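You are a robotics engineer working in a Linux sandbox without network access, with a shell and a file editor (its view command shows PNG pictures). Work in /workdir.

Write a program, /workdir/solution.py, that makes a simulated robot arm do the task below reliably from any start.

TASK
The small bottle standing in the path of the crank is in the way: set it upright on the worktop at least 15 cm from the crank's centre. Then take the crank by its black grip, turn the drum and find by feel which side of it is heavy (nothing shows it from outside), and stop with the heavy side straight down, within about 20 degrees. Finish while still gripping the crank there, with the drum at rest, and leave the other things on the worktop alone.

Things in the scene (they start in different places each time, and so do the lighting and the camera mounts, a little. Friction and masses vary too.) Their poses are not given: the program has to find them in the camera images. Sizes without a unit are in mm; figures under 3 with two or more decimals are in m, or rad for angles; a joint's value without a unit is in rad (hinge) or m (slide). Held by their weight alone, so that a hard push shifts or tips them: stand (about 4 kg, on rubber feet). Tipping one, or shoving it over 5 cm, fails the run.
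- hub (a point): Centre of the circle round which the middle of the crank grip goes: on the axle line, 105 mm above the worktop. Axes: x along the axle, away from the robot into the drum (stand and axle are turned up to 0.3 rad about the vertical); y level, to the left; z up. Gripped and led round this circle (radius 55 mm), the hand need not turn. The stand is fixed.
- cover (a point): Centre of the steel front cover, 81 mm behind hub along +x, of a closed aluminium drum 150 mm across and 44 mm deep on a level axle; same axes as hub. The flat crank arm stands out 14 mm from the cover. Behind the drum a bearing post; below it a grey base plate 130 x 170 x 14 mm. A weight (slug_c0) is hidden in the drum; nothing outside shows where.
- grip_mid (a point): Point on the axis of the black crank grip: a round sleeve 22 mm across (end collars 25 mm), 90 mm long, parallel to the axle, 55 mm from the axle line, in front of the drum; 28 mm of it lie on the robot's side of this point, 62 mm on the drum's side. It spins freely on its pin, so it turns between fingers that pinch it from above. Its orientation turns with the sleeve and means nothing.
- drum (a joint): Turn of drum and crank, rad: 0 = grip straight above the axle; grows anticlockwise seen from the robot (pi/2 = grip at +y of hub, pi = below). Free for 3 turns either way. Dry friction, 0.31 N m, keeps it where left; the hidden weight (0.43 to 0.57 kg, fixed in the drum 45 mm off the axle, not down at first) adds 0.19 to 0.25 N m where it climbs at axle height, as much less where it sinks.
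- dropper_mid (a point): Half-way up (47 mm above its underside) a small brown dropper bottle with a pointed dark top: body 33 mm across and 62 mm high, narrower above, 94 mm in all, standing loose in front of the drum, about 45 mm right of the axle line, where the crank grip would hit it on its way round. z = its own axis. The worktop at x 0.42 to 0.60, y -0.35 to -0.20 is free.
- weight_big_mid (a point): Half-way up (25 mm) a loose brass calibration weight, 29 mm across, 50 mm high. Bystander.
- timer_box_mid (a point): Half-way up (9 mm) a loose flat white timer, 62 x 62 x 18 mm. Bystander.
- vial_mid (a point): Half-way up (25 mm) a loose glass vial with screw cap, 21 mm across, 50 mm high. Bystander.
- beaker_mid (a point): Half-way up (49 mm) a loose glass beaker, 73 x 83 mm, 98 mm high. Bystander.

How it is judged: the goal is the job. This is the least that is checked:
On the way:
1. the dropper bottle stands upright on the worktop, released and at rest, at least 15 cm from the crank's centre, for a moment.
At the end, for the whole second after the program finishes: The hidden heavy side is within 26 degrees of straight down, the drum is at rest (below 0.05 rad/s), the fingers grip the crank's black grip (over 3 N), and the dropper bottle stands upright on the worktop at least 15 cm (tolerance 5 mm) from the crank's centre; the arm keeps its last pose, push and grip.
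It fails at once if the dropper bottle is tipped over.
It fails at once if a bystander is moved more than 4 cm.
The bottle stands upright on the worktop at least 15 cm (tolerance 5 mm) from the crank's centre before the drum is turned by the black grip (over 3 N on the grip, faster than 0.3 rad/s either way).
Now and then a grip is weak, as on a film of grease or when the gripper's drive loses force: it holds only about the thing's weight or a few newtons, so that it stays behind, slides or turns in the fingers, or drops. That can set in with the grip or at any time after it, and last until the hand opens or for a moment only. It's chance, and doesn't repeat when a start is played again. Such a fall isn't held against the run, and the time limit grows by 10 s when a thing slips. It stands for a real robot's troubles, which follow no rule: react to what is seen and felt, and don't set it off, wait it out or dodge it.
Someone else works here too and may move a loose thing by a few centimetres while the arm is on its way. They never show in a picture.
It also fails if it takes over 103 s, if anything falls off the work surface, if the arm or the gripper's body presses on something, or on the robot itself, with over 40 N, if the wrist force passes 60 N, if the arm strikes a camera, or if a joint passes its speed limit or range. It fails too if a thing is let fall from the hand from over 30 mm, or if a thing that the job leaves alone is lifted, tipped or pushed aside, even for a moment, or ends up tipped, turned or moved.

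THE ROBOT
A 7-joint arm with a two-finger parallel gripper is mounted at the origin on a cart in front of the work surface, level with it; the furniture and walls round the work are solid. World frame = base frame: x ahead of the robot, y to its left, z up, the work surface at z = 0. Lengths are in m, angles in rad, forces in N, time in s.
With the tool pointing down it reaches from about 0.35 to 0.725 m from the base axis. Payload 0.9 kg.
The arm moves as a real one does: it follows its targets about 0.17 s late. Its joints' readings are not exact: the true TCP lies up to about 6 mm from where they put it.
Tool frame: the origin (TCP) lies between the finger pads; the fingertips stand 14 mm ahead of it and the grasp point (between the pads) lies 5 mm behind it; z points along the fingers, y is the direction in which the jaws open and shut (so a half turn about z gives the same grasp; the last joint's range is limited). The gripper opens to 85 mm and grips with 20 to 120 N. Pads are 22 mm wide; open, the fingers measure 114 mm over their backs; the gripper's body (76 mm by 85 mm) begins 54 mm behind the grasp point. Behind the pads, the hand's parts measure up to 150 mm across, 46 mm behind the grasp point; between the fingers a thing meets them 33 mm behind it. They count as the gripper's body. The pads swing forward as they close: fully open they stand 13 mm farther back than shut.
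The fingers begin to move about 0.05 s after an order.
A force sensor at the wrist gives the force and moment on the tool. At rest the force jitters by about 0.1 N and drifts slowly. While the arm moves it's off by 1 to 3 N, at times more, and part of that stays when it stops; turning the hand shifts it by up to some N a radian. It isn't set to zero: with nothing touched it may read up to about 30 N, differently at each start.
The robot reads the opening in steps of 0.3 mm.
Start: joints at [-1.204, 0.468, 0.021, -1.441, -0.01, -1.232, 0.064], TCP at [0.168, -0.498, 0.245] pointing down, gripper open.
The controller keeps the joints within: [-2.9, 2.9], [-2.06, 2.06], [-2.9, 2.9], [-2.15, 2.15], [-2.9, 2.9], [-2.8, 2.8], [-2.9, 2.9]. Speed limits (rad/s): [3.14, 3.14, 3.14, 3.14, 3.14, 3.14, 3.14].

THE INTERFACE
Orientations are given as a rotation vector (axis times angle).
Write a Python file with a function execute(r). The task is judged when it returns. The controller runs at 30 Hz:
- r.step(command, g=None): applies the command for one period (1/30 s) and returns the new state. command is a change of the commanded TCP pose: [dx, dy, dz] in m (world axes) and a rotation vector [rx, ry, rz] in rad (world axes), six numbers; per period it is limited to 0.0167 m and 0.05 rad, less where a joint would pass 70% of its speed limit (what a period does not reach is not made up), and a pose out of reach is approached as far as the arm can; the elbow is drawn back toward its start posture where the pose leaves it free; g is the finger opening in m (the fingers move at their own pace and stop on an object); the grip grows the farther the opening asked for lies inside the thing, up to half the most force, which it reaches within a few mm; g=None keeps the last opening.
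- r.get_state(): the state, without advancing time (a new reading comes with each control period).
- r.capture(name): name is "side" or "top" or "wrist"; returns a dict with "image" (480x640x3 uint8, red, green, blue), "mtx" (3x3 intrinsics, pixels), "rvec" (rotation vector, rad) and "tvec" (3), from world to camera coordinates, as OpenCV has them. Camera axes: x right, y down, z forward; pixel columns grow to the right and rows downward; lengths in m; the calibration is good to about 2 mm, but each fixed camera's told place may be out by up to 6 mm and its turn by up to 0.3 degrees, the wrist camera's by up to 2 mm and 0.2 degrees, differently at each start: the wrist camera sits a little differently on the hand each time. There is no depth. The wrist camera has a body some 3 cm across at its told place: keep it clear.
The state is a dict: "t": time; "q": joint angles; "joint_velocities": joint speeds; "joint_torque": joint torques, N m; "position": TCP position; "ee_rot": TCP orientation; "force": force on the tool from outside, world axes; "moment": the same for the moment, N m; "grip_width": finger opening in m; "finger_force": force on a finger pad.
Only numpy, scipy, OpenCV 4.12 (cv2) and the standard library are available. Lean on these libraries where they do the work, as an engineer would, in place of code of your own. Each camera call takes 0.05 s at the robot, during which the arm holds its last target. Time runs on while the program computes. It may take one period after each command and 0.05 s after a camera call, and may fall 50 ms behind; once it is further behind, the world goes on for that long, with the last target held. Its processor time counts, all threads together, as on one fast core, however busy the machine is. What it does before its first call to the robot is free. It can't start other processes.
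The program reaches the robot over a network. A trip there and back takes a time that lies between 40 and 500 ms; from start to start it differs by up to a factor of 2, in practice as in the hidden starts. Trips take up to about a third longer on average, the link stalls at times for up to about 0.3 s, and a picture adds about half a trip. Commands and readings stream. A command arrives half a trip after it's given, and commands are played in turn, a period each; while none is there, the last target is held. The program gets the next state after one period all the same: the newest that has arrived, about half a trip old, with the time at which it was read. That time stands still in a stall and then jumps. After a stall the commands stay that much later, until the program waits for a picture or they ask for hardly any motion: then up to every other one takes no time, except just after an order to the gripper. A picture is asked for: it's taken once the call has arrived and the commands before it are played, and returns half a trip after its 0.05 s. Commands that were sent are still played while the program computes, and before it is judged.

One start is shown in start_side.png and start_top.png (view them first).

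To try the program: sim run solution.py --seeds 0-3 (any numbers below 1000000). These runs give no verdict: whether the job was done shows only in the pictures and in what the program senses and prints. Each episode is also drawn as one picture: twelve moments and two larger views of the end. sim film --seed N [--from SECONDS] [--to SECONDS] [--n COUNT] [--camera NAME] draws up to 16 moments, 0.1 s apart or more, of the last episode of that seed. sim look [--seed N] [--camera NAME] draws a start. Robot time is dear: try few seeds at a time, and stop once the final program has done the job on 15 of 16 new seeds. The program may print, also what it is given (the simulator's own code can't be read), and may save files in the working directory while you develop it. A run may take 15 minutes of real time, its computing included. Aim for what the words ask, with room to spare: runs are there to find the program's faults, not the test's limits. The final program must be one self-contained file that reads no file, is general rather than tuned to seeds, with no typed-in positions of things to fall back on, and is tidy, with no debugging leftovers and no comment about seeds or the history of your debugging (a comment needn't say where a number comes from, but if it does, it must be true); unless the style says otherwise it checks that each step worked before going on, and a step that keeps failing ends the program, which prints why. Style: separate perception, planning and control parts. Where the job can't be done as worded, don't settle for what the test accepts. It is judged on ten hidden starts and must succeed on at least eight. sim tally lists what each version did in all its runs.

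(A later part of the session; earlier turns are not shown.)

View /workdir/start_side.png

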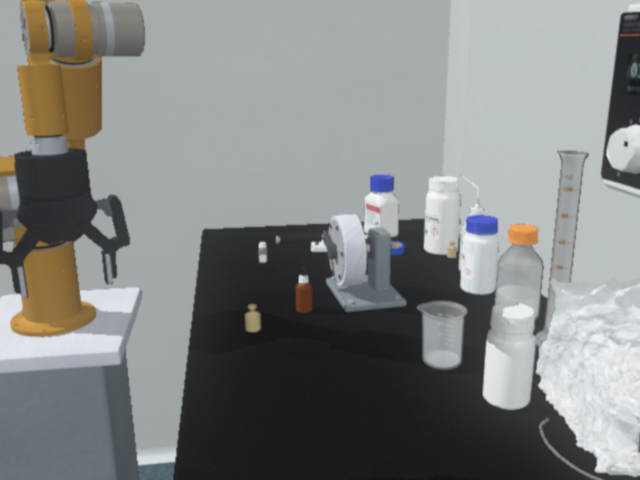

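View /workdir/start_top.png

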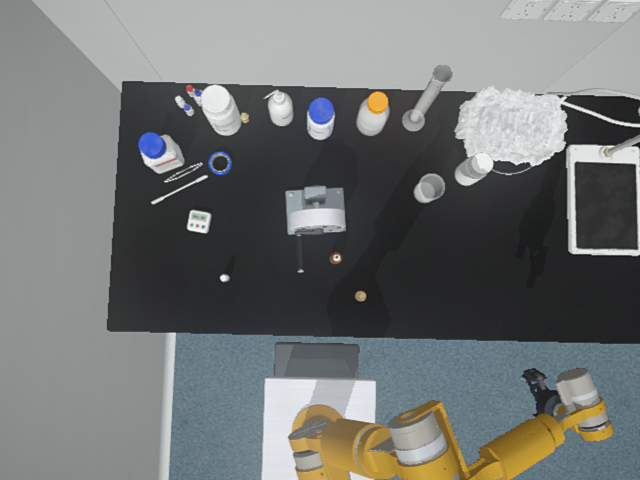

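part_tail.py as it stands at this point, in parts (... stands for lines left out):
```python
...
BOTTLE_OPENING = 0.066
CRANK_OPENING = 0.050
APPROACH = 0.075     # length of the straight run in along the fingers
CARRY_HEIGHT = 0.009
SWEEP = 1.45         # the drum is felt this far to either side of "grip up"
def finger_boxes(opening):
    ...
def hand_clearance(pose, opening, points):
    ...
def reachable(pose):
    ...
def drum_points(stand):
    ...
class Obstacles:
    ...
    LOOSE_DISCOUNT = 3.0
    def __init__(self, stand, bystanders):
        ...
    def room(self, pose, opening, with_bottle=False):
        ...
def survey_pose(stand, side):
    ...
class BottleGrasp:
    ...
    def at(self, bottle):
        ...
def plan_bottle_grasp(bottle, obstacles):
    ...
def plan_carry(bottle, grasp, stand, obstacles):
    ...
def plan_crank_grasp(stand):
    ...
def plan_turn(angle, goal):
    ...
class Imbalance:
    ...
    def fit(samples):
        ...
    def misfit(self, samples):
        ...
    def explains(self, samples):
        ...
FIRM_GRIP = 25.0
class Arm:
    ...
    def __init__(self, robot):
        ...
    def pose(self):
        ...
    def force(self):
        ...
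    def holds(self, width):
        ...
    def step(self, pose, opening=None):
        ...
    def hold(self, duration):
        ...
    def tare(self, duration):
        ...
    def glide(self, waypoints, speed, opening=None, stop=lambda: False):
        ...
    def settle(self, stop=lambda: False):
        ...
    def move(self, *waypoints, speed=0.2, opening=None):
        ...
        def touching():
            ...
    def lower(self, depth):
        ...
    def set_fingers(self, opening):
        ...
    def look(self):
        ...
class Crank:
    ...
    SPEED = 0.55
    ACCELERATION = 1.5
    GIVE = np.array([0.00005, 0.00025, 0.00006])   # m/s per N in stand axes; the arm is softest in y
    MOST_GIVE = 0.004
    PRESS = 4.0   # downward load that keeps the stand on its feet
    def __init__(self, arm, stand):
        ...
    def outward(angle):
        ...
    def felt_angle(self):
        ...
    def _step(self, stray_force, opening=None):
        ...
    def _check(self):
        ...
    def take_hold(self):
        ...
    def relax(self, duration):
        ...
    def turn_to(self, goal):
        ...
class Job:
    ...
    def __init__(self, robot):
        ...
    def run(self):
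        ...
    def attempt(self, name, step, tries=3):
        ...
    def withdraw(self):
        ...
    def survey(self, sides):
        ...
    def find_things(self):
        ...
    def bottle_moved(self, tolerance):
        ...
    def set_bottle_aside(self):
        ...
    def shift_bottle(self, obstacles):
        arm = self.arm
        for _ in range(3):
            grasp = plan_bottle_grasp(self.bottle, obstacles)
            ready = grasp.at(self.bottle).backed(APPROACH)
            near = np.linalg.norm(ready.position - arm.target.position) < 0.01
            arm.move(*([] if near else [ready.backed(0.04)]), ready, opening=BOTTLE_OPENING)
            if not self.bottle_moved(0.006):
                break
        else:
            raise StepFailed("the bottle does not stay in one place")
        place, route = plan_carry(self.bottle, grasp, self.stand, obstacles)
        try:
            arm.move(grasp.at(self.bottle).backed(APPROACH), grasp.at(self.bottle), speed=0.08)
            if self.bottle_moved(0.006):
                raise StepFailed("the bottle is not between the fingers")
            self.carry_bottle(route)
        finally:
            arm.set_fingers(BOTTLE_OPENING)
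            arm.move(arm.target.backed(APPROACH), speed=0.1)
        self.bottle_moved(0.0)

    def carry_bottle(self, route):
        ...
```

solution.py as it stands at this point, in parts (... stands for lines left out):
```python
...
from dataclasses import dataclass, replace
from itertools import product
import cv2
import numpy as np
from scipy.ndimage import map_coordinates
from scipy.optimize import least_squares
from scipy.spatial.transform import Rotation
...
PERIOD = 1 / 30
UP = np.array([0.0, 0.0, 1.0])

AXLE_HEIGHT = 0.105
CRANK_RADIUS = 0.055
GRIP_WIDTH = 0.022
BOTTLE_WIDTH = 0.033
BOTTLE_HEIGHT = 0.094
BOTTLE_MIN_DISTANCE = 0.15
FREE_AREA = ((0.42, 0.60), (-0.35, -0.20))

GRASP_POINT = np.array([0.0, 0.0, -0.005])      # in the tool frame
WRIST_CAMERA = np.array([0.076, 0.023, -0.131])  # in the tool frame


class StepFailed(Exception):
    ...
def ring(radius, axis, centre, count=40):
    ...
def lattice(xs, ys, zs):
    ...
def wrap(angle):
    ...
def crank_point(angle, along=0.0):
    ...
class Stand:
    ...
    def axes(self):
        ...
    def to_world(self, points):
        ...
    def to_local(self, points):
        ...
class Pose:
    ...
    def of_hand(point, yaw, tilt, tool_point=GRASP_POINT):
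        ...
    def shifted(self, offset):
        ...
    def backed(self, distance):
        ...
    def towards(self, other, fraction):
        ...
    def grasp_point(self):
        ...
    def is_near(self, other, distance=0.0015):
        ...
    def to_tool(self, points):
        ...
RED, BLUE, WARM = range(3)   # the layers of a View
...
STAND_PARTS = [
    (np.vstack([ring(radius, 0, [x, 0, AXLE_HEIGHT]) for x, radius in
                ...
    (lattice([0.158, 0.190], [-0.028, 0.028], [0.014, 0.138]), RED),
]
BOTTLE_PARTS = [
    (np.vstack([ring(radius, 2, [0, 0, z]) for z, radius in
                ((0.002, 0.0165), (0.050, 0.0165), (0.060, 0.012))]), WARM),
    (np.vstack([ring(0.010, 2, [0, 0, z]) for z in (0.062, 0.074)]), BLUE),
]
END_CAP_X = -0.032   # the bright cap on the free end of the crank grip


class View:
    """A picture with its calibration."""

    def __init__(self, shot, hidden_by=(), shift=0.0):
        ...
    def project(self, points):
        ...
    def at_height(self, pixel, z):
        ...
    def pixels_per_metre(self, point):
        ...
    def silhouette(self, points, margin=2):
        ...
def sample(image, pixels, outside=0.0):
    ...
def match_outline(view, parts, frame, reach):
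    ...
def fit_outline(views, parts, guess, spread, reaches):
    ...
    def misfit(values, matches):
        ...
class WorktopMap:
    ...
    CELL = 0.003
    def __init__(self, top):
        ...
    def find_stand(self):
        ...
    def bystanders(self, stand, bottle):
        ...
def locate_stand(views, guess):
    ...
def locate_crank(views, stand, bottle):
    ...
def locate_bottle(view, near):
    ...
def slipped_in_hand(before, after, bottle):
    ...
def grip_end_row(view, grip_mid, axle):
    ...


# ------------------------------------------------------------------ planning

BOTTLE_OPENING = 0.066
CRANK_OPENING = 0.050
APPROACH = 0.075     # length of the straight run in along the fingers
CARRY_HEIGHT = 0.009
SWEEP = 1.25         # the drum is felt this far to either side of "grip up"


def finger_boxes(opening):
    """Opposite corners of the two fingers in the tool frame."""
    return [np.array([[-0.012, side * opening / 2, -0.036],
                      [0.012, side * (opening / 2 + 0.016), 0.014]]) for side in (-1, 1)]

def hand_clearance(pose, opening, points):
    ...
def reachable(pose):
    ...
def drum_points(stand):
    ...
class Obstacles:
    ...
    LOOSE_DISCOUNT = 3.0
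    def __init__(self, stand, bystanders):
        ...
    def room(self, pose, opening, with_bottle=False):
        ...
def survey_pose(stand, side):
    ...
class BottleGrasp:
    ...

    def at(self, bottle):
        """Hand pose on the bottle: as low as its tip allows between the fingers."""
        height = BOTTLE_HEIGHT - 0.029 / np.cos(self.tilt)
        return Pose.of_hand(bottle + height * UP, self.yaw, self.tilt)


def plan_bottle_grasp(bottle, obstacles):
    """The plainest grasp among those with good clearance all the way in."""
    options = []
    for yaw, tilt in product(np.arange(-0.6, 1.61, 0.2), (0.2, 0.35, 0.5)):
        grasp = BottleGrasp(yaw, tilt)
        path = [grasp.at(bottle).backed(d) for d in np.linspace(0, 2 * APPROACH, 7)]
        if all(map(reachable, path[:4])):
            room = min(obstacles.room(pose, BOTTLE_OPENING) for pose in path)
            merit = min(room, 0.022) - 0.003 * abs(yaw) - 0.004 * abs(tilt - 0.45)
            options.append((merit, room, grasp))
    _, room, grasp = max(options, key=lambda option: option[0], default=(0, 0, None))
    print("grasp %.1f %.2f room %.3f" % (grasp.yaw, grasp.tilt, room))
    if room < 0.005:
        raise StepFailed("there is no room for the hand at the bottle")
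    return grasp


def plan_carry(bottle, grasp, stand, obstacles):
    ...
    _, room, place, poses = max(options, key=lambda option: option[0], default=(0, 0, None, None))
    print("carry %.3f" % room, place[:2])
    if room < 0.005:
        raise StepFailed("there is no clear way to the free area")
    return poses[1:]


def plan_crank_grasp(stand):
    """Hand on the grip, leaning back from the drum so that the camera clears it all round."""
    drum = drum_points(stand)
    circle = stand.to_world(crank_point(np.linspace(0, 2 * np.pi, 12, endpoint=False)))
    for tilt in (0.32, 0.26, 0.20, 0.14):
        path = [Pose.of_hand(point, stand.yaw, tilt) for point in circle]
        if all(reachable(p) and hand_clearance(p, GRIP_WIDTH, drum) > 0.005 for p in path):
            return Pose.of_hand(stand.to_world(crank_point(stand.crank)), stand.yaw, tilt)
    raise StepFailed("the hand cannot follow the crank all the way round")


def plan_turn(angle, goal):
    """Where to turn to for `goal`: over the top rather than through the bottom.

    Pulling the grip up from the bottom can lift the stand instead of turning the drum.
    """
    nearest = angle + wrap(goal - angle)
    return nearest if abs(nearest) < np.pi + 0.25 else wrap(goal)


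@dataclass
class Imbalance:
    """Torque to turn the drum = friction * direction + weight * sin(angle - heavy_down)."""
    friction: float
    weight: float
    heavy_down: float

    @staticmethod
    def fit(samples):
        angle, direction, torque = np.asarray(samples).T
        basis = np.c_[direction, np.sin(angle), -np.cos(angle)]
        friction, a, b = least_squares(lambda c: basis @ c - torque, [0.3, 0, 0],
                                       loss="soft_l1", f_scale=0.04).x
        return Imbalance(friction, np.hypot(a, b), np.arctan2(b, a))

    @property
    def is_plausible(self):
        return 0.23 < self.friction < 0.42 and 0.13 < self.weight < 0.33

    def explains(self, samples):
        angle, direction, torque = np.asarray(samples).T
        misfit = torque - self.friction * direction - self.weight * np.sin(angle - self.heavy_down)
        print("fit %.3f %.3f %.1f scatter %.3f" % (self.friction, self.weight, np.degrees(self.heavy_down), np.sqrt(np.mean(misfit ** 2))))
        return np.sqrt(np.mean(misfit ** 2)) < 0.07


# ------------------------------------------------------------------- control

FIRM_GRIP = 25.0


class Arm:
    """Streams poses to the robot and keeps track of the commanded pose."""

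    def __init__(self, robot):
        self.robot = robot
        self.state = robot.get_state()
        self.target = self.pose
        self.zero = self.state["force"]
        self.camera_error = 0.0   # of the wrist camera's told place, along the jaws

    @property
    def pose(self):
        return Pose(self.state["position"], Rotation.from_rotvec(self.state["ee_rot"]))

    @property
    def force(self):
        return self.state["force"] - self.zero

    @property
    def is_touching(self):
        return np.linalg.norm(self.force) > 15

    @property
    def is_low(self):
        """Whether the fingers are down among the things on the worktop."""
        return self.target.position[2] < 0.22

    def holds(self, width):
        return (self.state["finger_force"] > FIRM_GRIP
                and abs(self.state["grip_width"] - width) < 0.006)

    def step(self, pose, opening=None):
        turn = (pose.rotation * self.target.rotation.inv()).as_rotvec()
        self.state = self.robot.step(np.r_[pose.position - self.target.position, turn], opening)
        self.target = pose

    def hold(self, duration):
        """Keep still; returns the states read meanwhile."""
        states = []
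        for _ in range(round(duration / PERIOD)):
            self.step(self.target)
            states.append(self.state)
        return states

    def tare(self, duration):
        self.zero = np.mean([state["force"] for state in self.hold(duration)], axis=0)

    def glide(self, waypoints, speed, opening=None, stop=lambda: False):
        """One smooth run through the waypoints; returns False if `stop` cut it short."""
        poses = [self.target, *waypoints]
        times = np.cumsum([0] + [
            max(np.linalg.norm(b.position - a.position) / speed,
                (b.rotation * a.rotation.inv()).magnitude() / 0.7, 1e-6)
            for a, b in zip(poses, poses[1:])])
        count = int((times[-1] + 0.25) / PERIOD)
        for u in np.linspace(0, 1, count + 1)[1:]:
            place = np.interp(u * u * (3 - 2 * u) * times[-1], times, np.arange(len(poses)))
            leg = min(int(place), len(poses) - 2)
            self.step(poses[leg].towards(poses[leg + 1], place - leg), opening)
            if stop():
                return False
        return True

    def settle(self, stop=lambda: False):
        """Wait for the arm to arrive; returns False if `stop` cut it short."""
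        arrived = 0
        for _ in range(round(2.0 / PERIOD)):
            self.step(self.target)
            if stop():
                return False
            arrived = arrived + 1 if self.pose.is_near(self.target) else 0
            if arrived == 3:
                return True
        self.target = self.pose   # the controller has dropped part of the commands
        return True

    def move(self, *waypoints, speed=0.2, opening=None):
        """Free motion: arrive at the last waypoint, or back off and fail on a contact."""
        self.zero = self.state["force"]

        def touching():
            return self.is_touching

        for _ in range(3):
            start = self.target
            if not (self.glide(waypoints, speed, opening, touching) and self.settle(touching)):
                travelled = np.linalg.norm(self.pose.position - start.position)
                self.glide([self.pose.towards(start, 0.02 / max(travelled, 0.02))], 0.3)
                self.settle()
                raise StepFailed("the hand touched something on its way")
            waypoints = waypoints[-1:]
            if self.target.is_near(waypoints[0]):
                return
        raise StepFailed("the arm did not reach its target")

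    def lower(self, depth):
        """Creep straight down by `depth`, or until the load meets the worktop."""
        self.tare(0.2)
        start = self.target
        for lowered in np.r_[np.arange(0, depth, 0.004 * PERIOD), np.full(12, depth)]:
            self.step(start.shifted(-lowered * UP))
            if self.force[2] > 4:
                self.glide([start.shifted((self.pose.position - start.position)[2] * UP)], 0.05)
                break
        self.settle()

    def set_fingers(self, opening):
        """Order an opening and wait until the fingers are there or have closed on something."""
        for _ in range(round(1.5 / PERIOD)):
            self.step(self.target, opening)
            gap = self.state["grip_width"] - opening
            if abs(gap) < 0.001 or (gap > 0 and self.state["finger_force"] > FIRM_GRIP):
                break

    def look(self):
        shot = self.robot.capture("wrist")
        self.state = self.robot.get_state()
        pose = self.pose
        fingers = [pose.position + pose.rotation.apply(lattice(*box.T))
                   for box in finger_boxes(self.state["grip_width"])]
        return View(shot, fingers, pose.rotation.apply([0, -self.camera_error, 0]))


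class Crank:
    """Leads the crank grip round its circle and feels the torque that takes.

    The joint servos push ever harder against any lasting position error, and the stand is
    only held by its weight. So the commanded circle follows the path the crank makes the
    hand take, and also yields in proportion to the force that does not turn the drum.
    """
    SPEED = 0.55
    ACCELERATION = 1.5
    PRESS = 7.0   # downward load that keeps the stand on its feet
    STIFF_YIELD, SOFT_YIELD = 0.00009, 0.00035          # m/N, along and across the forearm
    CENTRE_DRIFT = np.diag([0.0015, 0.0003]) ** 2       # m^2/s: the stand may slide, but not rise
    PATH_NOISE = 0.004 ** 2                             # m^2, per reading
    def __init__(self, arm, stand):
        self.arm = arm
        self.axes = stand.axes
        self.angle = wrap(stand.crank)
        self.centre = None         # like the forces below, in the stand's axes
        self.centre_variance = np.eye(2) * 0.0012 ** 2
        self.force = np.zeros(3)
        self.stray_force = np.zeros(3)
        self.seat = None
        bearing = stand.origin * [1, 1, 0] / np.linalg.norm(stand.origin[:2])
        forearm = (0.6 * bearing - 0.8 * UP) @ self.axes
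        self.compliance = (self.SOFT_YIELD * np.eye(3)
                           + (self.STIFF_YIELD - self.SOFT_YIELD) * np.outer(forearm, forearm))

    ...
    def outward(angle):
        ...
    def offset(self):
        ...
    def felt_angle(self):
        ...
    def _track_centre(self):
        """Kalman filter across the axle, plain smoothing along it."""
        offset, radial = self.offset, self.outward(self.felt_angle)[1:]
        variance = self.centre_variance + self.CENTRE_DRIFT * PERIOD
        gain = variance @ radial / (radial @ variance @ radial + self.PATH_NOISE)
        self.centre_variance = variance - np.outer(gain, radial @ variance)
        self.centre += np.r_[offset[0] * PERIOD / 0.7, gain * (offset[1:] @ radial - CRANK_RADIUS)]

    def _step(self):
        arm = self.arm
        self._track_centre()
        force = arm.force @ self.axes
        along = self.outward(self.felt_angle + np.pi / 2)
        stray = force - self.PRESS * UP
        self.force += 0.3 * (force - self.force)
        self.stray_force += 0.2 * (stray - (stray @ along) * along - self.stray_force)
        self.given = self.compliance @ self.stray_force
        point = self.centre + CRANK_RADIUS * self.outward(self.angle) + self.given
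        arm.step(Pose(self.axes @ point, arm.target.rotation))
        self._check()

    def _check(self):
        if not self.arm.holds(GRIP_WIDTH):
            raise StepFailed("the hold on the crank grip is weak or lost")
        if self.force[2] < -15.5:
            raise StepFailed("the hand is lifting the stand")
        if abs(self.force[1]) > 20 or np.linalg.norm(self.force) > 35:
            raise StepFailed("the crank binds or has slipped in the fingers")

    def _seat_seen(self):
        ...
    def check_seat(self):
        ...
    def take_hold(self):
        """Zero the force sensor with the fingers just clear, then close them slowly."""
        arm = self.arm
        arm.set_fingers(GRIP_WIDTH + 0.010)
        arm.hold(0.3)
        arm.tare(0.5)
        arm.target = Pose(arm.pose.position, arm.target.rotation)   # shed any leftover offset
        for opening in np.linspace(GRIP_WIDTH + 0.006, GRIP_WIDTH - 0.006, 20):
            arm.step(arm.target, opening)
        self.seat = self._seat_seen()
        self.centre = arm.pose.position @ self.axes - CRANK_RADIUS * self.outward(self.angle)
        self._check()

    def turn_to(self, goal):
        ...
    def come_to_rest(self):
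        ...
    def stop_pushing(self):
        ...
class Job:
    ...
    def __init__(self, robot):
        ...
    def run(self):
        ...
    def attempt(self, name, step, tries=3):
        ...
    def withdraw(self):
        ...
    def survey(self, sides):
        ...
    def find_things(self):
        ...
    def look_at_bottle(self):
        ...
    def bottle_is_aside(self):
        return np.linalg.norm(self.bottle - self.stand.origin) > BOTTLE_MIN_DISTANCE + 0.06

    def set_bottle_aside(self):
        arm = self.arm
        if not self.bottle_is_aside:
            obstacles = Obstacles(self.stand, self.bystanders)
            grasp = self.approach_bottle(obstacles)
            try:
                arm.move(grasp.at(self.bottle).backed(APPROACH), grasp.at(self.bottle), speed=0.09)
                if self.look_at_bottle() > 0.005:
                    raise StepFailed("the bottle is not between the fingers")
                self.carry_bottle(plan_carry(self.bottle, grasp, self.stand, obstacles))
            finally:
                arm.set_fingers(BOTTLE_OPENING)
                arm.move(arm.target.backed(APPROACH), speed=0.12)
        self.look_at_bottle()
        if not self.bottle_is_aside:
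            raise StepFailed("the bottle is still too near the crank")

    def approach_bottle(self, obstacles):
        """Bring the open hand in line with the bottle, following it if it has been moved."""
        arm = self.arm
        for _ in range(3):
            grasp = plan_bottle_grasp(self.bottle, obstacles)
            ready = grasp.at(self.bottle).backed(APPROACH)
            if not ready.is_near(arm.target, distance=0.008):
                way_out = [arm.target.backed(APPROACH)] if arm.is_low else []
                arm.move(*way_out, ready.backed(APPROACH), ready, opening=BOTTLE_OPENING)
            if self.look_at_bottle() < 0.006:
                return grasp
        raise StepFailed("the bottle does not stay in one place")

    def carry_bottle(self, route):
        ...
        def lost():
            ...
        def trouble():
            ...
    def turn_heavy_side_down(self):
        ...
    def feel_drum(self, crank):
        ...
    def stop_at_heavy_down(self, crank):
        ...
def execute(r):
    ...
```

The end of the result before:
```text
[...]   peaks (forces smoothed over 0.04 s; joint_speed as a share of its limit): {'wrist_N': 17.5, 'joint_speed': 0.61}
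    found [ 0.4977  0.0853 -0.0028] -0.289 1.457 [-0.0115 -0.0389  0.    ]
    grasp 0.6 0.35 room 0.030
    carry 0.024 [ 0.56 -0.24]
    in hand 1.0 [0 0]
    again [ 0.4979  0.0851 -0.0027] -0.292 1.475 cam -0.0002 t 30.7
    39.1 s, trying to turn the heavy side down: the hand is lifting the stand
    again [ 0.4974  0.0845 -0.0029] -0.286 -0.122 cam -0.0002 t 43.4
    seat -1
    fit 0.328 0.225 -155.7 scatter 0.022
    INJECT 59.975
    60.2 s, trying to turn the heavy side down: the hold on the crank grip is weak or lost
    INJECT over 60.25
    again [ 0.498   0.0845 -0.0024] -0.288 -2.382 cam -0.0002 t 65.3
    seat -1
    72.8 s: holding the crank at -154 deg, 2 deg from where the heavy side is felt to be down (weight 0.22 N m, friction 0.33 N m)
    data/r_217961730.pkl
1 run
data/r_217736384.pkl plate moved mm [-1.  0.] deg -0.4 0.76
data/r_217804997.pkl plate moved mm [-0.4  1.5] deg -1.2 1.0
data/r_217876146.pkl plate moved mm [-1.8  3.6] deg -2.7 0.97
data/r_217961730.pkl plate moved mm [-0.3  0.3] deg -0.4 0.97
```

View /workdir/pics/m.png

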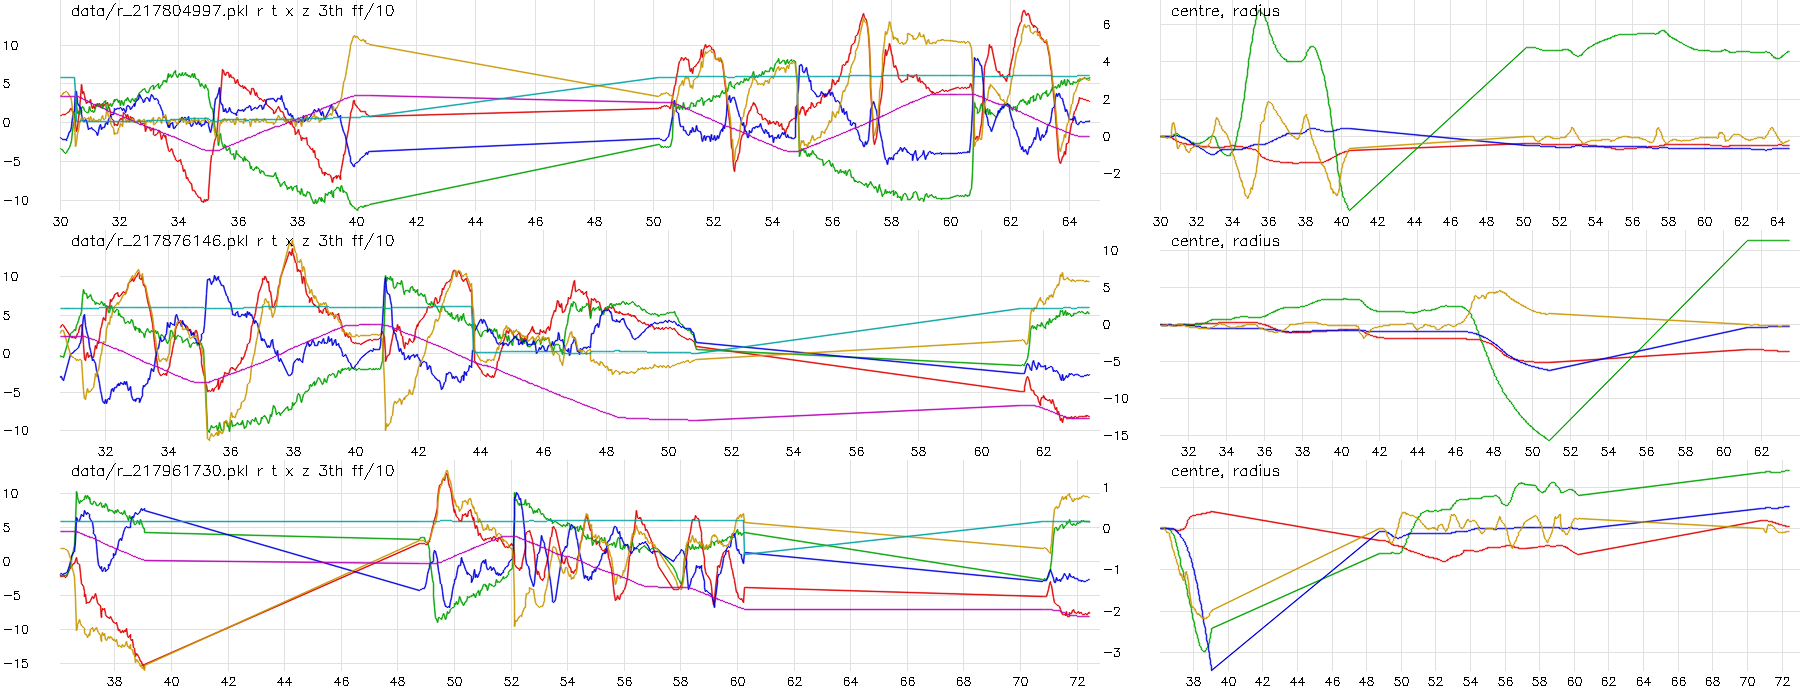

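```bash
cd /workdir; cat > an16.py <<'E'
import pickle,glob,sys
from solution import *
np.set_printoptions(precision=1,suppress=True,linewidth=200)
def mk(p):
    pose=Pose(p['s']['position'],Rotation.from_rotvec(p['s']['ee_rot']))
    return View(p,[pose.position+pose.rotation.apply(lattice(*b.T)) for b in finger_boxes(p['s']['grip_width'])])
def free(views,stand,dr,dx):
    g=lattice(np.linspace(0,2,230),dr,dx);a=g[:,0];r=.055+g[:,1]
    caps=stand.to_world(np.c_[END_CAP_X+g[:,2],r*np.sin(a),.105+r*np.cos(a)]);score=1
    for view in views:
        white=(view.image.min(axis=2)-view.worktop[RED])*(view.hidden==0);bright=white>np.clip(.45*sample(white,view.project(caps)).max(),20,70)
        score=score*sample(cv2.GaussianBlur(bright.astype(np.float32),(0,0),.005*view.pixels_per_metre(caps.mean(0))),view.project(caps))
    return g[score.argmax()]
for f in sorted(glob.glob('data/r_*')):
    log,pics=pickle.load(open(f,'rb'));C=[l for l in log if 'axes' in l]
    if f<'data/r_2173' or not C:continue
    cut=np.flatnonzero(np.diff([l['t'] for l in C])>3);C=C[:cut[0]] if len(cut) else C
    o=np.array([l['position'] for l in C])@C[0]['axes'];th=np.arctan2(*(o-C[0]['centre']@C[0]['axes'])[:,1:].T);k=np.abs(th)<.15
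    if not k.any():k=th<th.min()+.05
    ztop=np.median(o[k,2]+.055*(1-np.cos(th[k])));true=np.arccos(1-(ztop-o[0,2])/.055)
    V=[mk(p) for p in pics if p['name']=='wrist' and p['s']['position'][2]>.22][2:4];s=locate_stand(V,WorktopMap(View(pics[0])).find_stand())
    a=free(V,s,[0],[0]);b=free(V,s,np.arange(-.004,.0041,.0005),np.arange(-.004,.0041,.0005));c=free(V,s,[0],np.arange(-.004,.0041,.0005))
    print(f,'true %.2f'%true,'err mm: used %.1f fixed %.1f freex %.1f free %.1f'%(55*(C[0]['angle']-true),55*(a[0]-true),55*(c[0]-true),55*(b[0]-true)),b[1:]*1e3)
E
python3 an16.py
cat > an17.py <<'E'
import io,contextlib,time
from solution import *
rng=np.random.default_rng(0);bad=0;N=300;t=time.process_time();rooms=[]
for i in range(N):
    s=Stand(np.array([rng.uniform(.48,.58),rng.uniform(-.02,.17),0]),rng.uniform(-.3,.3),rng.uniform(.4,1.5));a=rng.uniform(0,6.3);d=rng.uniform(.02,.04)
    loc=np.array([rng.uniform(-.015,.007)+d*np.cos(a),rng.uniform(-.05,-.037)+d*np.sin(a),0]);b=s.to_world(loc)
    by=np.vstack([ring(r,2,[x,y,z],12) for x,y,r in((rng.uniform(.34,.39),rng.uniform(-.11,-.06),.02),(.70,-.27,.045)) for z in(.02,.06,.1)]);ob=Obstacles(s,by)
    try:
        with contextlib.redirect_stdout(io.StringIO()):g=plan_bottle_grasp(b,ob);plan_carry(b,g,s,ob);plan_crank_grasp(s)
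    except StepFailed as e: bad+=1;print(e,s.origin.round(2),round(s.yaw,2),round(s.crank,2),loc.round(3))
print(bad,N,(time.process_time()-t)/N)
E
OMP_NUM_THREADS=1 python3 an17.py
```

```text
data/r_217381402.pkl true 0.55 err mm: used 1.3 fixed 1.5 freex 1.0 free -0.9 [ 3.5 -4. ]
data/r_217381428.pkl true 1.16 err mm: used -0.5 fixed -0.3 freex -2.7 free -5.1 [ 1.5 -2. ]
data/r_217385186.pkl true 0.74 err mm: used 1.1 fixed 1.3 freex 0.3 free -1.1 [ 1.5 -3.5]
data/r_217385543.pkl true 1.28 err mm: used 1.3 fixed 1.4 freex -1.0 free -4.3 [ 1.5 -3. ]
data/r_217455956.pkl true 1.11 err mm: used 1.5 fixed 1.6 freex -0.8 free -3.7 [ 2. -2.]
data/r_217462601.pkl true 1.21 err mm: used 3.2 fixed 3.3 freex -0.1 free -3.4 [ 2.  -3.5]
data/r_217469352.pkl true 0.58 err mm: used 1.8 fixed 1.9 freex 1.9 free -1.0 [ 4.  -2.5]
data/r_217494323.pkl true 0.88 err mm: used 0.7 fixed 0.9 freex 0.4 free -2.5 [ 2. -2.]
data/r_217518570.pkl true 1.32 err mm: used 1.8 fixed 2.0 freex -0.4 free -4.3 [ 1.5 -3. ]
data/r_217519530.pkl true 1.36 err mm: used 5.9 fixed 4.6 freex -3.0 free -3.0 [ 0. -4.]
data/r_217527109.pkl true 1.33 err mm: used 2.7 fixed 2.8 freex -1.5 free -2.5 [ 1. -3.]
data/r_217736384.pkl true 0.99 err mm: used 0.1 fixed 0.2 freex -0.3 free -4.1 [ 2.5 -2. ]
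data/r_217804997.pkl true 1.14 err mm: used 0.3 fixed 0.5 freex -1.5 free -4.8 [ 2.  -2.5]
data/r_217876146.pkl true 0.74 err mm: used 1.1 fixed 1.2 freex 0.3 free -1.2 [ 1.5 -3.5]
data/r_217961730.pkl true 1.38 err mm: used 5.3 fixed 5.5 freex -3.1 free -3.6 [-0.5 -4. ]
there is no room for the hand at the bottle [0.57 0.02 0.  ] 0.01 0.43 [ 0.022 -0.01   0.   ]
Traceback (most recent call last):
  File "/workdir/an17.py", line 9, in <module>
    with contextlib.redirect_stdout(io.StringIO()):g=plan_bottle_grasp(b,ob);plan_carry(b,g,s,ob);plan_crank_grasp(s)
                                                                             ~~~~~~~~~~^^^^^^^^^^
  File "/workdir/solution.py", line 465, in plan_carry
    print("carry %.3f" % room, place[:2])
                               ~~~~~^^^^
TypeError: 'NoneType' object is not subscriptable
```

```bash
cd /workdir; python3 - <<'E'
s=open('an16.py').read()
s=s[:s.index("    a=free(V")]+"    print(f,'true %.2f'%true,np.array([55*(free(V,s,[dr],[dx])[0]-true) for dr in(0,.001) for dx in(-.001,-.002,-.0025,-.003)]))\n"
open('an16b.py','w').write(s)
E
python3 an16b.py; sed -i 's/print("carry %.3f" % room, place\[:2\])/print("carry %.3f" % room, place)/; s/print("grasp %.1f %.2f room %.3f" % (grasp.yaw, grasp.tilt, room))/print("grasp", grasp, round(room, 3))/' solution.py; OMP_NUM_THREADS=1 python3 an17.py
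```

```text
data/r_217381402.pkl true 0.55 [1.5 1.  1.  1.  0.5 0.5 0.5 0.5]
data/r_217381428.pkl true 1.16 [-1.8 -2.7 -2.7 -2.7 -3.2 -4.2 -4.2 -4.2]
data/r_217385186.pkl true 0.74 [ 1.3  0.8  0.8  0.8 -0.2 -0.2 -0.2 -0.7]
data/r_217385543.pkl true 1.28 [ 0.5 -0.5 -1.  -1.9 -1.4 -1.4 -2.9 -2.9]
data/r_217455956.pkl true 1.11 [ 0.2 -0.8 -0.8 -1.7 -1.3 -2.2 -2.7 -3.2]
data/r_217462601.pkl true 1.21 [ 1.9  0.4  0.4 -0.1  0.9 -0.5 -1.5 -2. ]
data/r_217469352.pkl true 0.58 [1.9 1.9 1.4 1.4 0.9 0.9 0.9 0.9]
data/r_217494323.pkl true 0.88 [ 0.4  0.4 -0.1 -0.1 -0.6 -1.1 -1.1 -1.5]
data/r_217518570.pkl true 1.32 [ 0.1 -0.4 -0.4 -1.9  0.1 -1.4 -2.8 -2.8]
data/r_217519530.pkl true 1.36 [ 3.7  1.3  0.8 -1.1  3.2  0.8 -0.2 -2.1]
data/r_217527109.pkl true 1.33 [ 0.4  0.4 -1.5 -1.5 -0.5 -0.5 -2.5 -2.5]
data/r_217736384.pkl true 0.99 [-0.3 -0.8 -1.3 -1.3 -1.7 -2.2 -2.2 -2.2]
data/r_217804997.pkl true 1.14 [-0.5 -1.5 -1.9 -1.9 -2.4 -3.4 -3.4 -3.4]
data/r_217876146.pkl true 0.74 [ 1.2  0.8  0.8  0.8 -0.2 -0.2 -0.2 -0.2]
data/r_217961730.pkl true 1.38 [ 3.6  1.2 -1.2 -1.7  3.1  0.2 -2.2 -2.2]
there is no room for the hand at the bottle [0.57 0.02 0.  ] 0.01 0.43 [ 0.022 -0.01   0.   ]
there is no clear way to the free area [0.5  0.16 0.  ] -0.24 0.41 [-0.027 -0.004  0.   ]
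there is no room for the hand at the bottle [ 0.5  -0.01  0.  ] 0.03 0.61 [ 0.035 -0.03   0.   ]
there is no clear way to the free area [0.51 0.16 0.  ] -0.28 0.6 [-0.002 -0.009  0.   ]
there is no room for the hand at the bottle [0.49 0.1  0.  ] -0.14 0.82 [ 0.02  -0.017  0.   ]
there is no room for the hand at the bottle [0.53 0.08 0.  ] -0.12 0.9 [ 0.04 -0.03  0.  ]
there is no room for the hand at the bottle [0.53 0.16 0.  ] 0.23 1.44 [ 0.019 -0.004  0.   ]
there is no clear way to the free area [ 0.51 -0.01  0.  ] 0.12 0.52 [ 0.038 -0.039  0.   ]
there is no room for the hand at the bottle [0.48 0.11 0.  ] 0.29 0.5 [ 0.017 -0.007  0.   ]
there is no clear way to the free area [0.49 0.14 0.  ] 0.13 1.23 [-0.016 -0.024  0.   ]
there is no room for the hand at the bottle [ 0.58 -0.01  0.  ] 0.25 0.71 [ 0.033 -0.03   0.   ]
there is no clear way to the free area [ 0.51 -0.01  0.  ] 0.0 0.78 [ 0.022 -0.01   0.   ]
there is no room for the hand at the bottle [0.57 0.07 0.  ] 0.26 1.19 [ 0.028 -0.024  0.   ]
there is no room for the hand at the bottle [0.48 0.17 0.  ] -0.03 1.33 [ 0.021 -0.008  0.   ]
there is no room for the hand at the bottle [0.49 0.06 0.  ] -0.26 1.46 [ 0.018 -0.015  0.   ]
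there is no room for the hand at the bottle [0.52 0.   0.  ] -0.25 0.92 [ 0.023 -0.022  0.   ]
there is no room for the hand at the bottle [0.51 0.13 0.  ] -0.13 0.86 [ 0.022 -0.008  0.   ]
there is no room for the hand at the bottle [ 0.52 -0.01  0.  ] -0.1 0.42 [-0.051 -0.045  0.   ]
there is no clear way to the free area [0.49 0.15 0.  ] -0.15 0.4 [-0.016 -0.024  0.   ]
19 300 0.062375980016666666
```

```bash
cd /workdir; python3 - <<'E'
import re
s=open('solution.py').read()
s=s.replace("END_CAP_X = -0.032 ","END_CAP_X = -0.034 ")
a=s.index("def plan_bottle_grasp(");b=s.index("def plan_crank_grasp(")
s=s[:a]+'''def carry_routes(bottle, grasp, place):
    """Candidate waypoint lists for a low carry, each with a penalty.

    Preferably the hand travels along the line of its jaws: a bottle that slips then has only
    a few mm to fall and stays upright between the pads.
    """
    def route(*stops):
        return [hold.at(point + CARRY_HEIGHT * UP) for hold, point in ((grasp, bottle), *stops)]

    for bend in (0.02, 0.07):
        turned = bottle
        for _ in range(3):
            yaw = np.arctan2((place - turned)[0], (turned - place)[1])
            mean_yaw = (yaw + grasp.yaw) / 2
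            turned = bottle + bend * np.array([np.sin(mean_yaw), -np.cos(mean_yaw), 0])
        aligned = replace(grasp, yaw=yaw)
        yield 0.02 * bend, route((aligned, turned), (aligned, place))
    yield 0.010, route((grasp, bottle + 0.2 * (place - bottle)), (grasp, place))


def plan_carry(bottle, grasp, stand, obstacles):
    """The hand's waypoints to a place in the free area, or None if there is no clear way."""
    (x_low, x_high), (y_low, y_high) = FREE_AREA
    places = lattice(np.linspace(x_low + 0.04, x_high - 0.04, 3), [y_high - 0.04, y_low + 0.06],
                     [bottle[2]])
    options = []
    for place in places[np.linalg.norm(places - stand.origin, axis=1) > BOTTLE_DISTANCE + 0.02]:
        for penalty, (first, turned, last) in carry_routes(bottle, grasp, place):
            path = [first.towards(turned, f) for f in (0.5, 1.0)]
            path += [turned.towards(last, f) for f in (0.1, 0.2, 0.35, 0.55, 0.8, 1.0)]
            path.append(last.backed(APPROACH))
            if all(map(reachable, path)):
                room = min(obstacles.room(pose, BOTTLE_WIDTH, with_bottle=True) for pose in path)
                merit = min(room, 0.025) - penalty - 0.02 * np.linalg.norm(place - bottle)
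                if room > LEAST_ROOM:
                    options.append((merit, [turned, last]))
    return max(options, key=lambda option: option[0], default=(0, None))[1]


def plan_bottle_move(bottle, stand, obstacles):
    """The plainest grasp with good clearance all the way in and a way on; and that way."""
    options = []
    for yaw, tilt in product(np.arange(-0.6, 1.61, 0.2), (0.05, 0.2, 0.35, 0.5, 0.65, 0.8)):
        grasp = BottleGrasp(yaw, tilt)
        path = [grasp.at(bottle).backed(d) for d in np.linspace(0, 2 * APPROACH, 7)]
        if all(map(reachable, path)):
            room = min(obstacles.room(pose, BOTTLE_OPENING) for pose in path)
            merit = min(room, 0.022) - 0.003 * abs(yaw) - 0.008 * abs(tilt - 0.45)
            if room > LEAST_ROOM:
                options.append((merit, grasp))
    for _, grasp in sorted(options, key=lambda option: -option[0])[:10]:
        if route := plan_carry(bottle, grasp, stand, obstacles):
            print("grasp", grasp, route[-1].grasp_point.round(3))
            return grasp, route
    raise StepFailed("there is no clear way to take the bottle to the free area")


'''+s[b:]
s=s.replace("BOTTLE_MIN_DISTANCE = 0.15\n","BOTTLE_DISTANCE = 0.20   # from the hub: the 15 cm asked for, and some to spare\n").replace("> BOTTLE_MIN_DISTANCE + 0.06","> BOTTLE_DISTANCE")
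s=s.replace("CARRY_HEIGHT = 0.009\n","CARRY_HEIGHT = 0.009\nLEAST_ROOM = 0.005\n").replace("drum) > 0.005 for","drum) > LEAST_ROOM for")
s=s.replace("            obstacles = Obstacles(self.stand, self.bystanders)\n            grasp = self.approach_bottle(obstacles)\n","            grasp, route = self.approach_bottle()\n").replace("self.carry_bottle(plan_carry(self.bottle, grasp, self.stand, obstacles))","self.carry_bottle(route)")
s=s.replace('''    def approach_bottle(self, obstacles):''','''    def approach_bottle(self):''').replace('''        arm = self.arm
        for _ in range(3):
            grasp = plan_bottle_grasp(self.bottle, obstacles)''','''        arm = self.arm
        obstacles = Obstacles(self.stand, self.bystanders)
        for _ in range(3):
            grasp, route = plan_bottle_move(self.bottle, self.stand, obstacles)''').replace("                return grasp\n        raise StepFailed(\"the bottle does","                return grasp, route\n        raise StepFailed(\"the bottle does")
s=s.replace("0.00009, 0.00035 ","0.00008, 0.00030 ")
s=s.replace("        self.centre_variance = np.eye(2) * 0.0012 ** 2\n","""        self.first_centre = None
        along = self.outward(self.angle + np.pi / 2)[1:]   # an error in the angle seen lies this way
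        self.centre_variance = 0.0007 ** 2 * np.eye(2) + 0.002 ** 2 * np.outer(along, along)
""")
s=s.replace("        self.centre += np.r_[","        self.centre = self.centre + np.r_[").replace("np.r_[offset[0] * PERIOD / 0.7, gain * (offset[1:] @ radial - CRANK_RADIUS)]","np.r_[offset[0] * PERIOD / 0.7,\n                                          gain * (offset[1:] @ radial - CRANK_RADIUS)]")
s=s.replace('''self.outward(self.angle)
        self._check()

    def turn_to''','''self.outward(self.angle)
        self.first_centre = self.centre
        self._check()

    def turn_to''')
s=s.replace('''            raise StepFailed("the crank binds or has slipped in the fingers")
''','''            raise StepFailed("the crank binds")
        if np.linalg.norm(self.centre - self.first_centre) > 0.010:
            raise StepFailed("the hand has left the circle: the grip or the stand is sliding")
''')
open('solution.py','w').write(s)
t=open('an17.py').read().replace("g=plan_bottle_grasp(b,ob);plan_carry(b,g,s,ob);","plan_bottle_move(b,s,ob);");open('an17.py','w').write(t)
E
OMP_NUM_THREADS=1 python3 an17.py; sed -n '/^# -* task/,$p' solution.py
```

```text
there is no clear way to take the bottle to the free area [ 0.5  -0.01  0.  ] 0.03 0.61 [ 0.035 -0.03   0.   ]
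there is no clear way to take the bottle to the free area [0.49 0.1  0.  ] -0.14 0.82 [ 0.02  -0.017  0.   ]
there is no clear way to take the bottle to the free area [0.53 0.08 0.  ] -0.12 0.9 [ 0.04 -0.03  0.  ]
there is no clear way to take the bottle to the free area [0.48 0.17 0.  ] -0.03 1.33 [ 0.021 -0.008  0.   ]
there is no clear way to take the bottle to the free area [0.49 0.06 0.  ] -0.26 1.46 [ 0.018 -0.015  0.   ]
there is no clear way to take the bottle to the free area [0.52 0.   0.  ] -0.25 0.92 [ 0.023 -0.022  0.   ]
there is no clear way to take the bottle to the free area [0.51 0.13 0.  ] -0.13 0.86 [ 0.022 -0.008  0.   ]
7 300 0.11970387259333332
# ---------------------------------------------------------------------- task

class Job:
    """The steps of the task, and what is known about the scene so far."""

    def __init__(self, robot):
        self.arm = Arm(robot)
        self.worktop = WorktopMap(View(robot.capture("top")))
        self.stand = self.worktop.find_stand()
        self.bottle = None
        self.bystanders = None
        self.samples = []   # of the torque round the drum, once they have proved sound

    def run(self):
        self.attempt("find the crank and the bottle", self.find_things)
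        self.attempt("set the bottle aside", self.set_bottle_aside, tries=5)
        self.attempt("turn the heavy side down", self.turn_heavy_side_down, tries=4)

    def attempt(self, name, step, tries=3):
        for _ in range(tries):
            try:
                return step()
            except StepFailed as failure:
                print(f"{self.arm.state['t']:.1f} s, trying to {name}: {failure}")
        raise StepFailed(f"could not {name} in {tries} tries")

    def withdraw(self):
        """If the hand is down among the things, open it and draw it back along the fingers."""
        arm = self.arm
        if arm.is_low:
            if arm.state["grip_width"] < CRANK_OPENING - 0.002:
                arm.set_fingers(CRANK_OPENING)
            clear = arm.target.backed(0.04)
            arm.glide([clear, clear.shifted(max(0.24 - clear.position[2], 0) * UP)], 0.2)

    def survey(self, sides):
        """Locate the stand from two sides; returns the views."""
        self.withdraw()
        views = []
        for side in sides:
            self.arm.move(survey_pose(self.stand, side), speed=0.25)
            views.append(self.arm.look())
        self.stand = locate_stand(views, self.stand)
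        return views

    def find_things(self):
        views = self.survey((1, -1))
        self.bottle = locate_bottle(views[-1], self.stand.origin)
        self.stand.crank = locate_crank(views, self.stand, self.bottle)
        self.bystanders = self.worktop.bystanders(self.stand, self.bottle)
        print("found", self.stand.origin.round(4), "%.3f %.3f" % (self.stand.yaw, self.stand.crank), self.stand.to_local(self.bottle).round(4))

    def look_at_bottle(self):
        """Update the bottle's place from the wrist camera; returns how far it has changed."""
        before = self.bottle
        self.bottle = locate_bottle(self.arm.look(), before)
        return np.linalg.norm(self.bottle - before)

    @property
    def bottle_is_aside(self):
        return np.linalg.norm(self.bottle - self.stand.origin) > BOTTLE_DISTANCE

    def set_bottle_aside(self):
        arm = self.arm
        if not self.bottle_is_aside:
            grasp, route = self.approach_bottle()
            try:
                arm.move(grasp.at(self.bottle).backed(APPROACH), grasp.at(self.bottle), speed=0.09)
                if self.look_at_bottle() > 0.005:
                    raise StepFailed("the bottle is not between the fingers")
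                self.carry_bottle(route)
            finally:
                arm.set_fingers(BOTTLE_OPENING)
                arm.move(arm.target.backed(APPROACH), speed=0.12)
        self.look_at_bottle()
        if not self.bottle_is_aside:
            raise StepFailed("the bottle is still too near the crank")

    def approach_bottle(self):
        """Bring the open hand in line with the bottle, following it if it has been moved."""
        arm = self.arm
        obstacles = Obstacles(self.stand, self.bystanders)
        for _ in range(3):
            grasp, route = plan_bottle_move(self.bottle, self.stand, obstacles)
            ready = grasp.at(self.bottle).backed(APPROACH)
            if not ready.is_near(arm.target, distance=0.008):
                way_out = [arm.target.backed(APPROACH)] if arm.is_low else []
                arm.move(*way_out, ready.backed(APPROACH), ready, opening=BOTTLE_OPENING)
            if self.look_at_bottle() < 0.006:
                return grasp, route
        raise StepFailed("the bottle does not stay in one place")

    def carry_bottle(self, route):
        """Grip the bottle, carry it and set it down; on trouble, set it down where it is."""
        arm = self.arm
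        arm.tare(0.1)
        arm.set_fingers(BOTTLE_WIDTH - 0.006)
        arm.hold(0.15)
        gripped = arm.look()
        if not arm.holds(BOTTLE_WIDTH):
            raise StepFailed("the grip on the bottle is weak")
        # The closed jaws have centred the bottle, so any offset seen now is the camera's.
        self.bottle = locate_bottle(gripped, self.bottle)
        offset = arm.pose.to_tool(self.bottle)[1]
        arm.camera_error = np.clip(arm.camera_error + offset, -0.004, 0.004)

        def lost():
            return not arm.holds(BOTTLE_WIDTH)

        def trouble():
            return lost() or arm.is_touching

        lift = arm.target.shifted(CARRY_HEIGHT * UP)
        try:
            if (not (arm.glide([lift], 0.03, stop=lost) and arm.settle(lost))
                    or slipped_in_hand(gripped, arm.look(), self.bottle)):
                raise StepFailed("the bottle slipped as it was lifted")
            if not (arm.glide(route, 0.11, stop=trouble) and arm.settle(trouble)):
                raise StepFailed("the bottle slipped or touched something on the way")
        finally:
            arm.settle()
            arm.lower(arm.target.position[2] - lift.position[2] + CARRY_HEIGHT)
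            self.bottle = np.r_[arm.target.grasp_point[:2], self.bottle[2]]

    def turn_heavy_side_down(self):
        arm = self.arm
        views = self.survey((-1, 1))
        self.stand.crank = locate_crank(views, self.stand, self.bottle)
        print("again", self.stand.origin.round(4), "%.3f %.3f cam %.4f t %.1f" % (self.stand.yaw, self.stand.crank, arm.camera_error, arm.state["t"]))
        pose = plan_crank_grasp(self.stand)
        arm.move(pose.backed(APPROACH), opening=CRANK_OPENING)
        arm.move(pose, speed=0.09)
        crank = Crank(arm, self.stand)
        crank.take_hold()

        if not self.samples:
            self.feel_drum(crank)
        self.stop_at_heavy_down(crank)

    def feel_drum(self, crank):
        """Swing over the top and back: friction changes sign between the two, the weight doesn't."""
        first = -SWEEP if crank.angle > 0 else SWEEP
        samples = crank.turn_to(first) + crank.turn_to(-first)
        crank.come_to_rest()
        crank.check_seat()
        imbalance = Imbalance.fit(samples)
        if not (imbalance.is_plausible and imbalance.explains(samples)):
            raise StepFailed("the torque felt is not that of friction and a hidden weight")
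        self.samples = samples

    def stop_at_heavy_down(self, crank):
        """Turn to where the heavy side should be down, refining that by the feel on the way."""
        imbalance, felt = Imbalance.fit(self.samples), []
        goal = plan_turn(crank.angle, imbalance.heavy_down)
        for _ in range(4):
            felt += crank.turn_to(goal)
            crank.come_to_rest()
            imbalance = Imbalance.fit(self.samples + felt)
            error = wrap(crank.felt_angle - imbalance.heavy_down)
            if abs(error) < 0.08:
                break
            goal = crank.angle - error
        crank.stop_pushing()
        crank.check_seat()
        if len(felt) > 10 and not imbalance.explains(felt):
            self.samples = []
            raise StepFailed("the torque on the last stretch was not as expected")
        if abs(error) > 0.15:
            raise StepFailed("the crank does not stop at its goal")
        print(f"{self.arm.state['t']:.1f} s: holding the crank at "
              f"{np.degrees(wrap(crank.felt_angle)):.0f} deg, {abs(np.degrees(error)):.0f} deg from "
              f"where the heavy side is felt to be down (weight {imbalance.weight:.2f} N m, "
              f"friction {imbalance.friction:.2f} N m)")


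def execute(r):
    try:
        Job(r).run()
    except StepFailed as failure:
        print(f"Stopped: {failure}")
```

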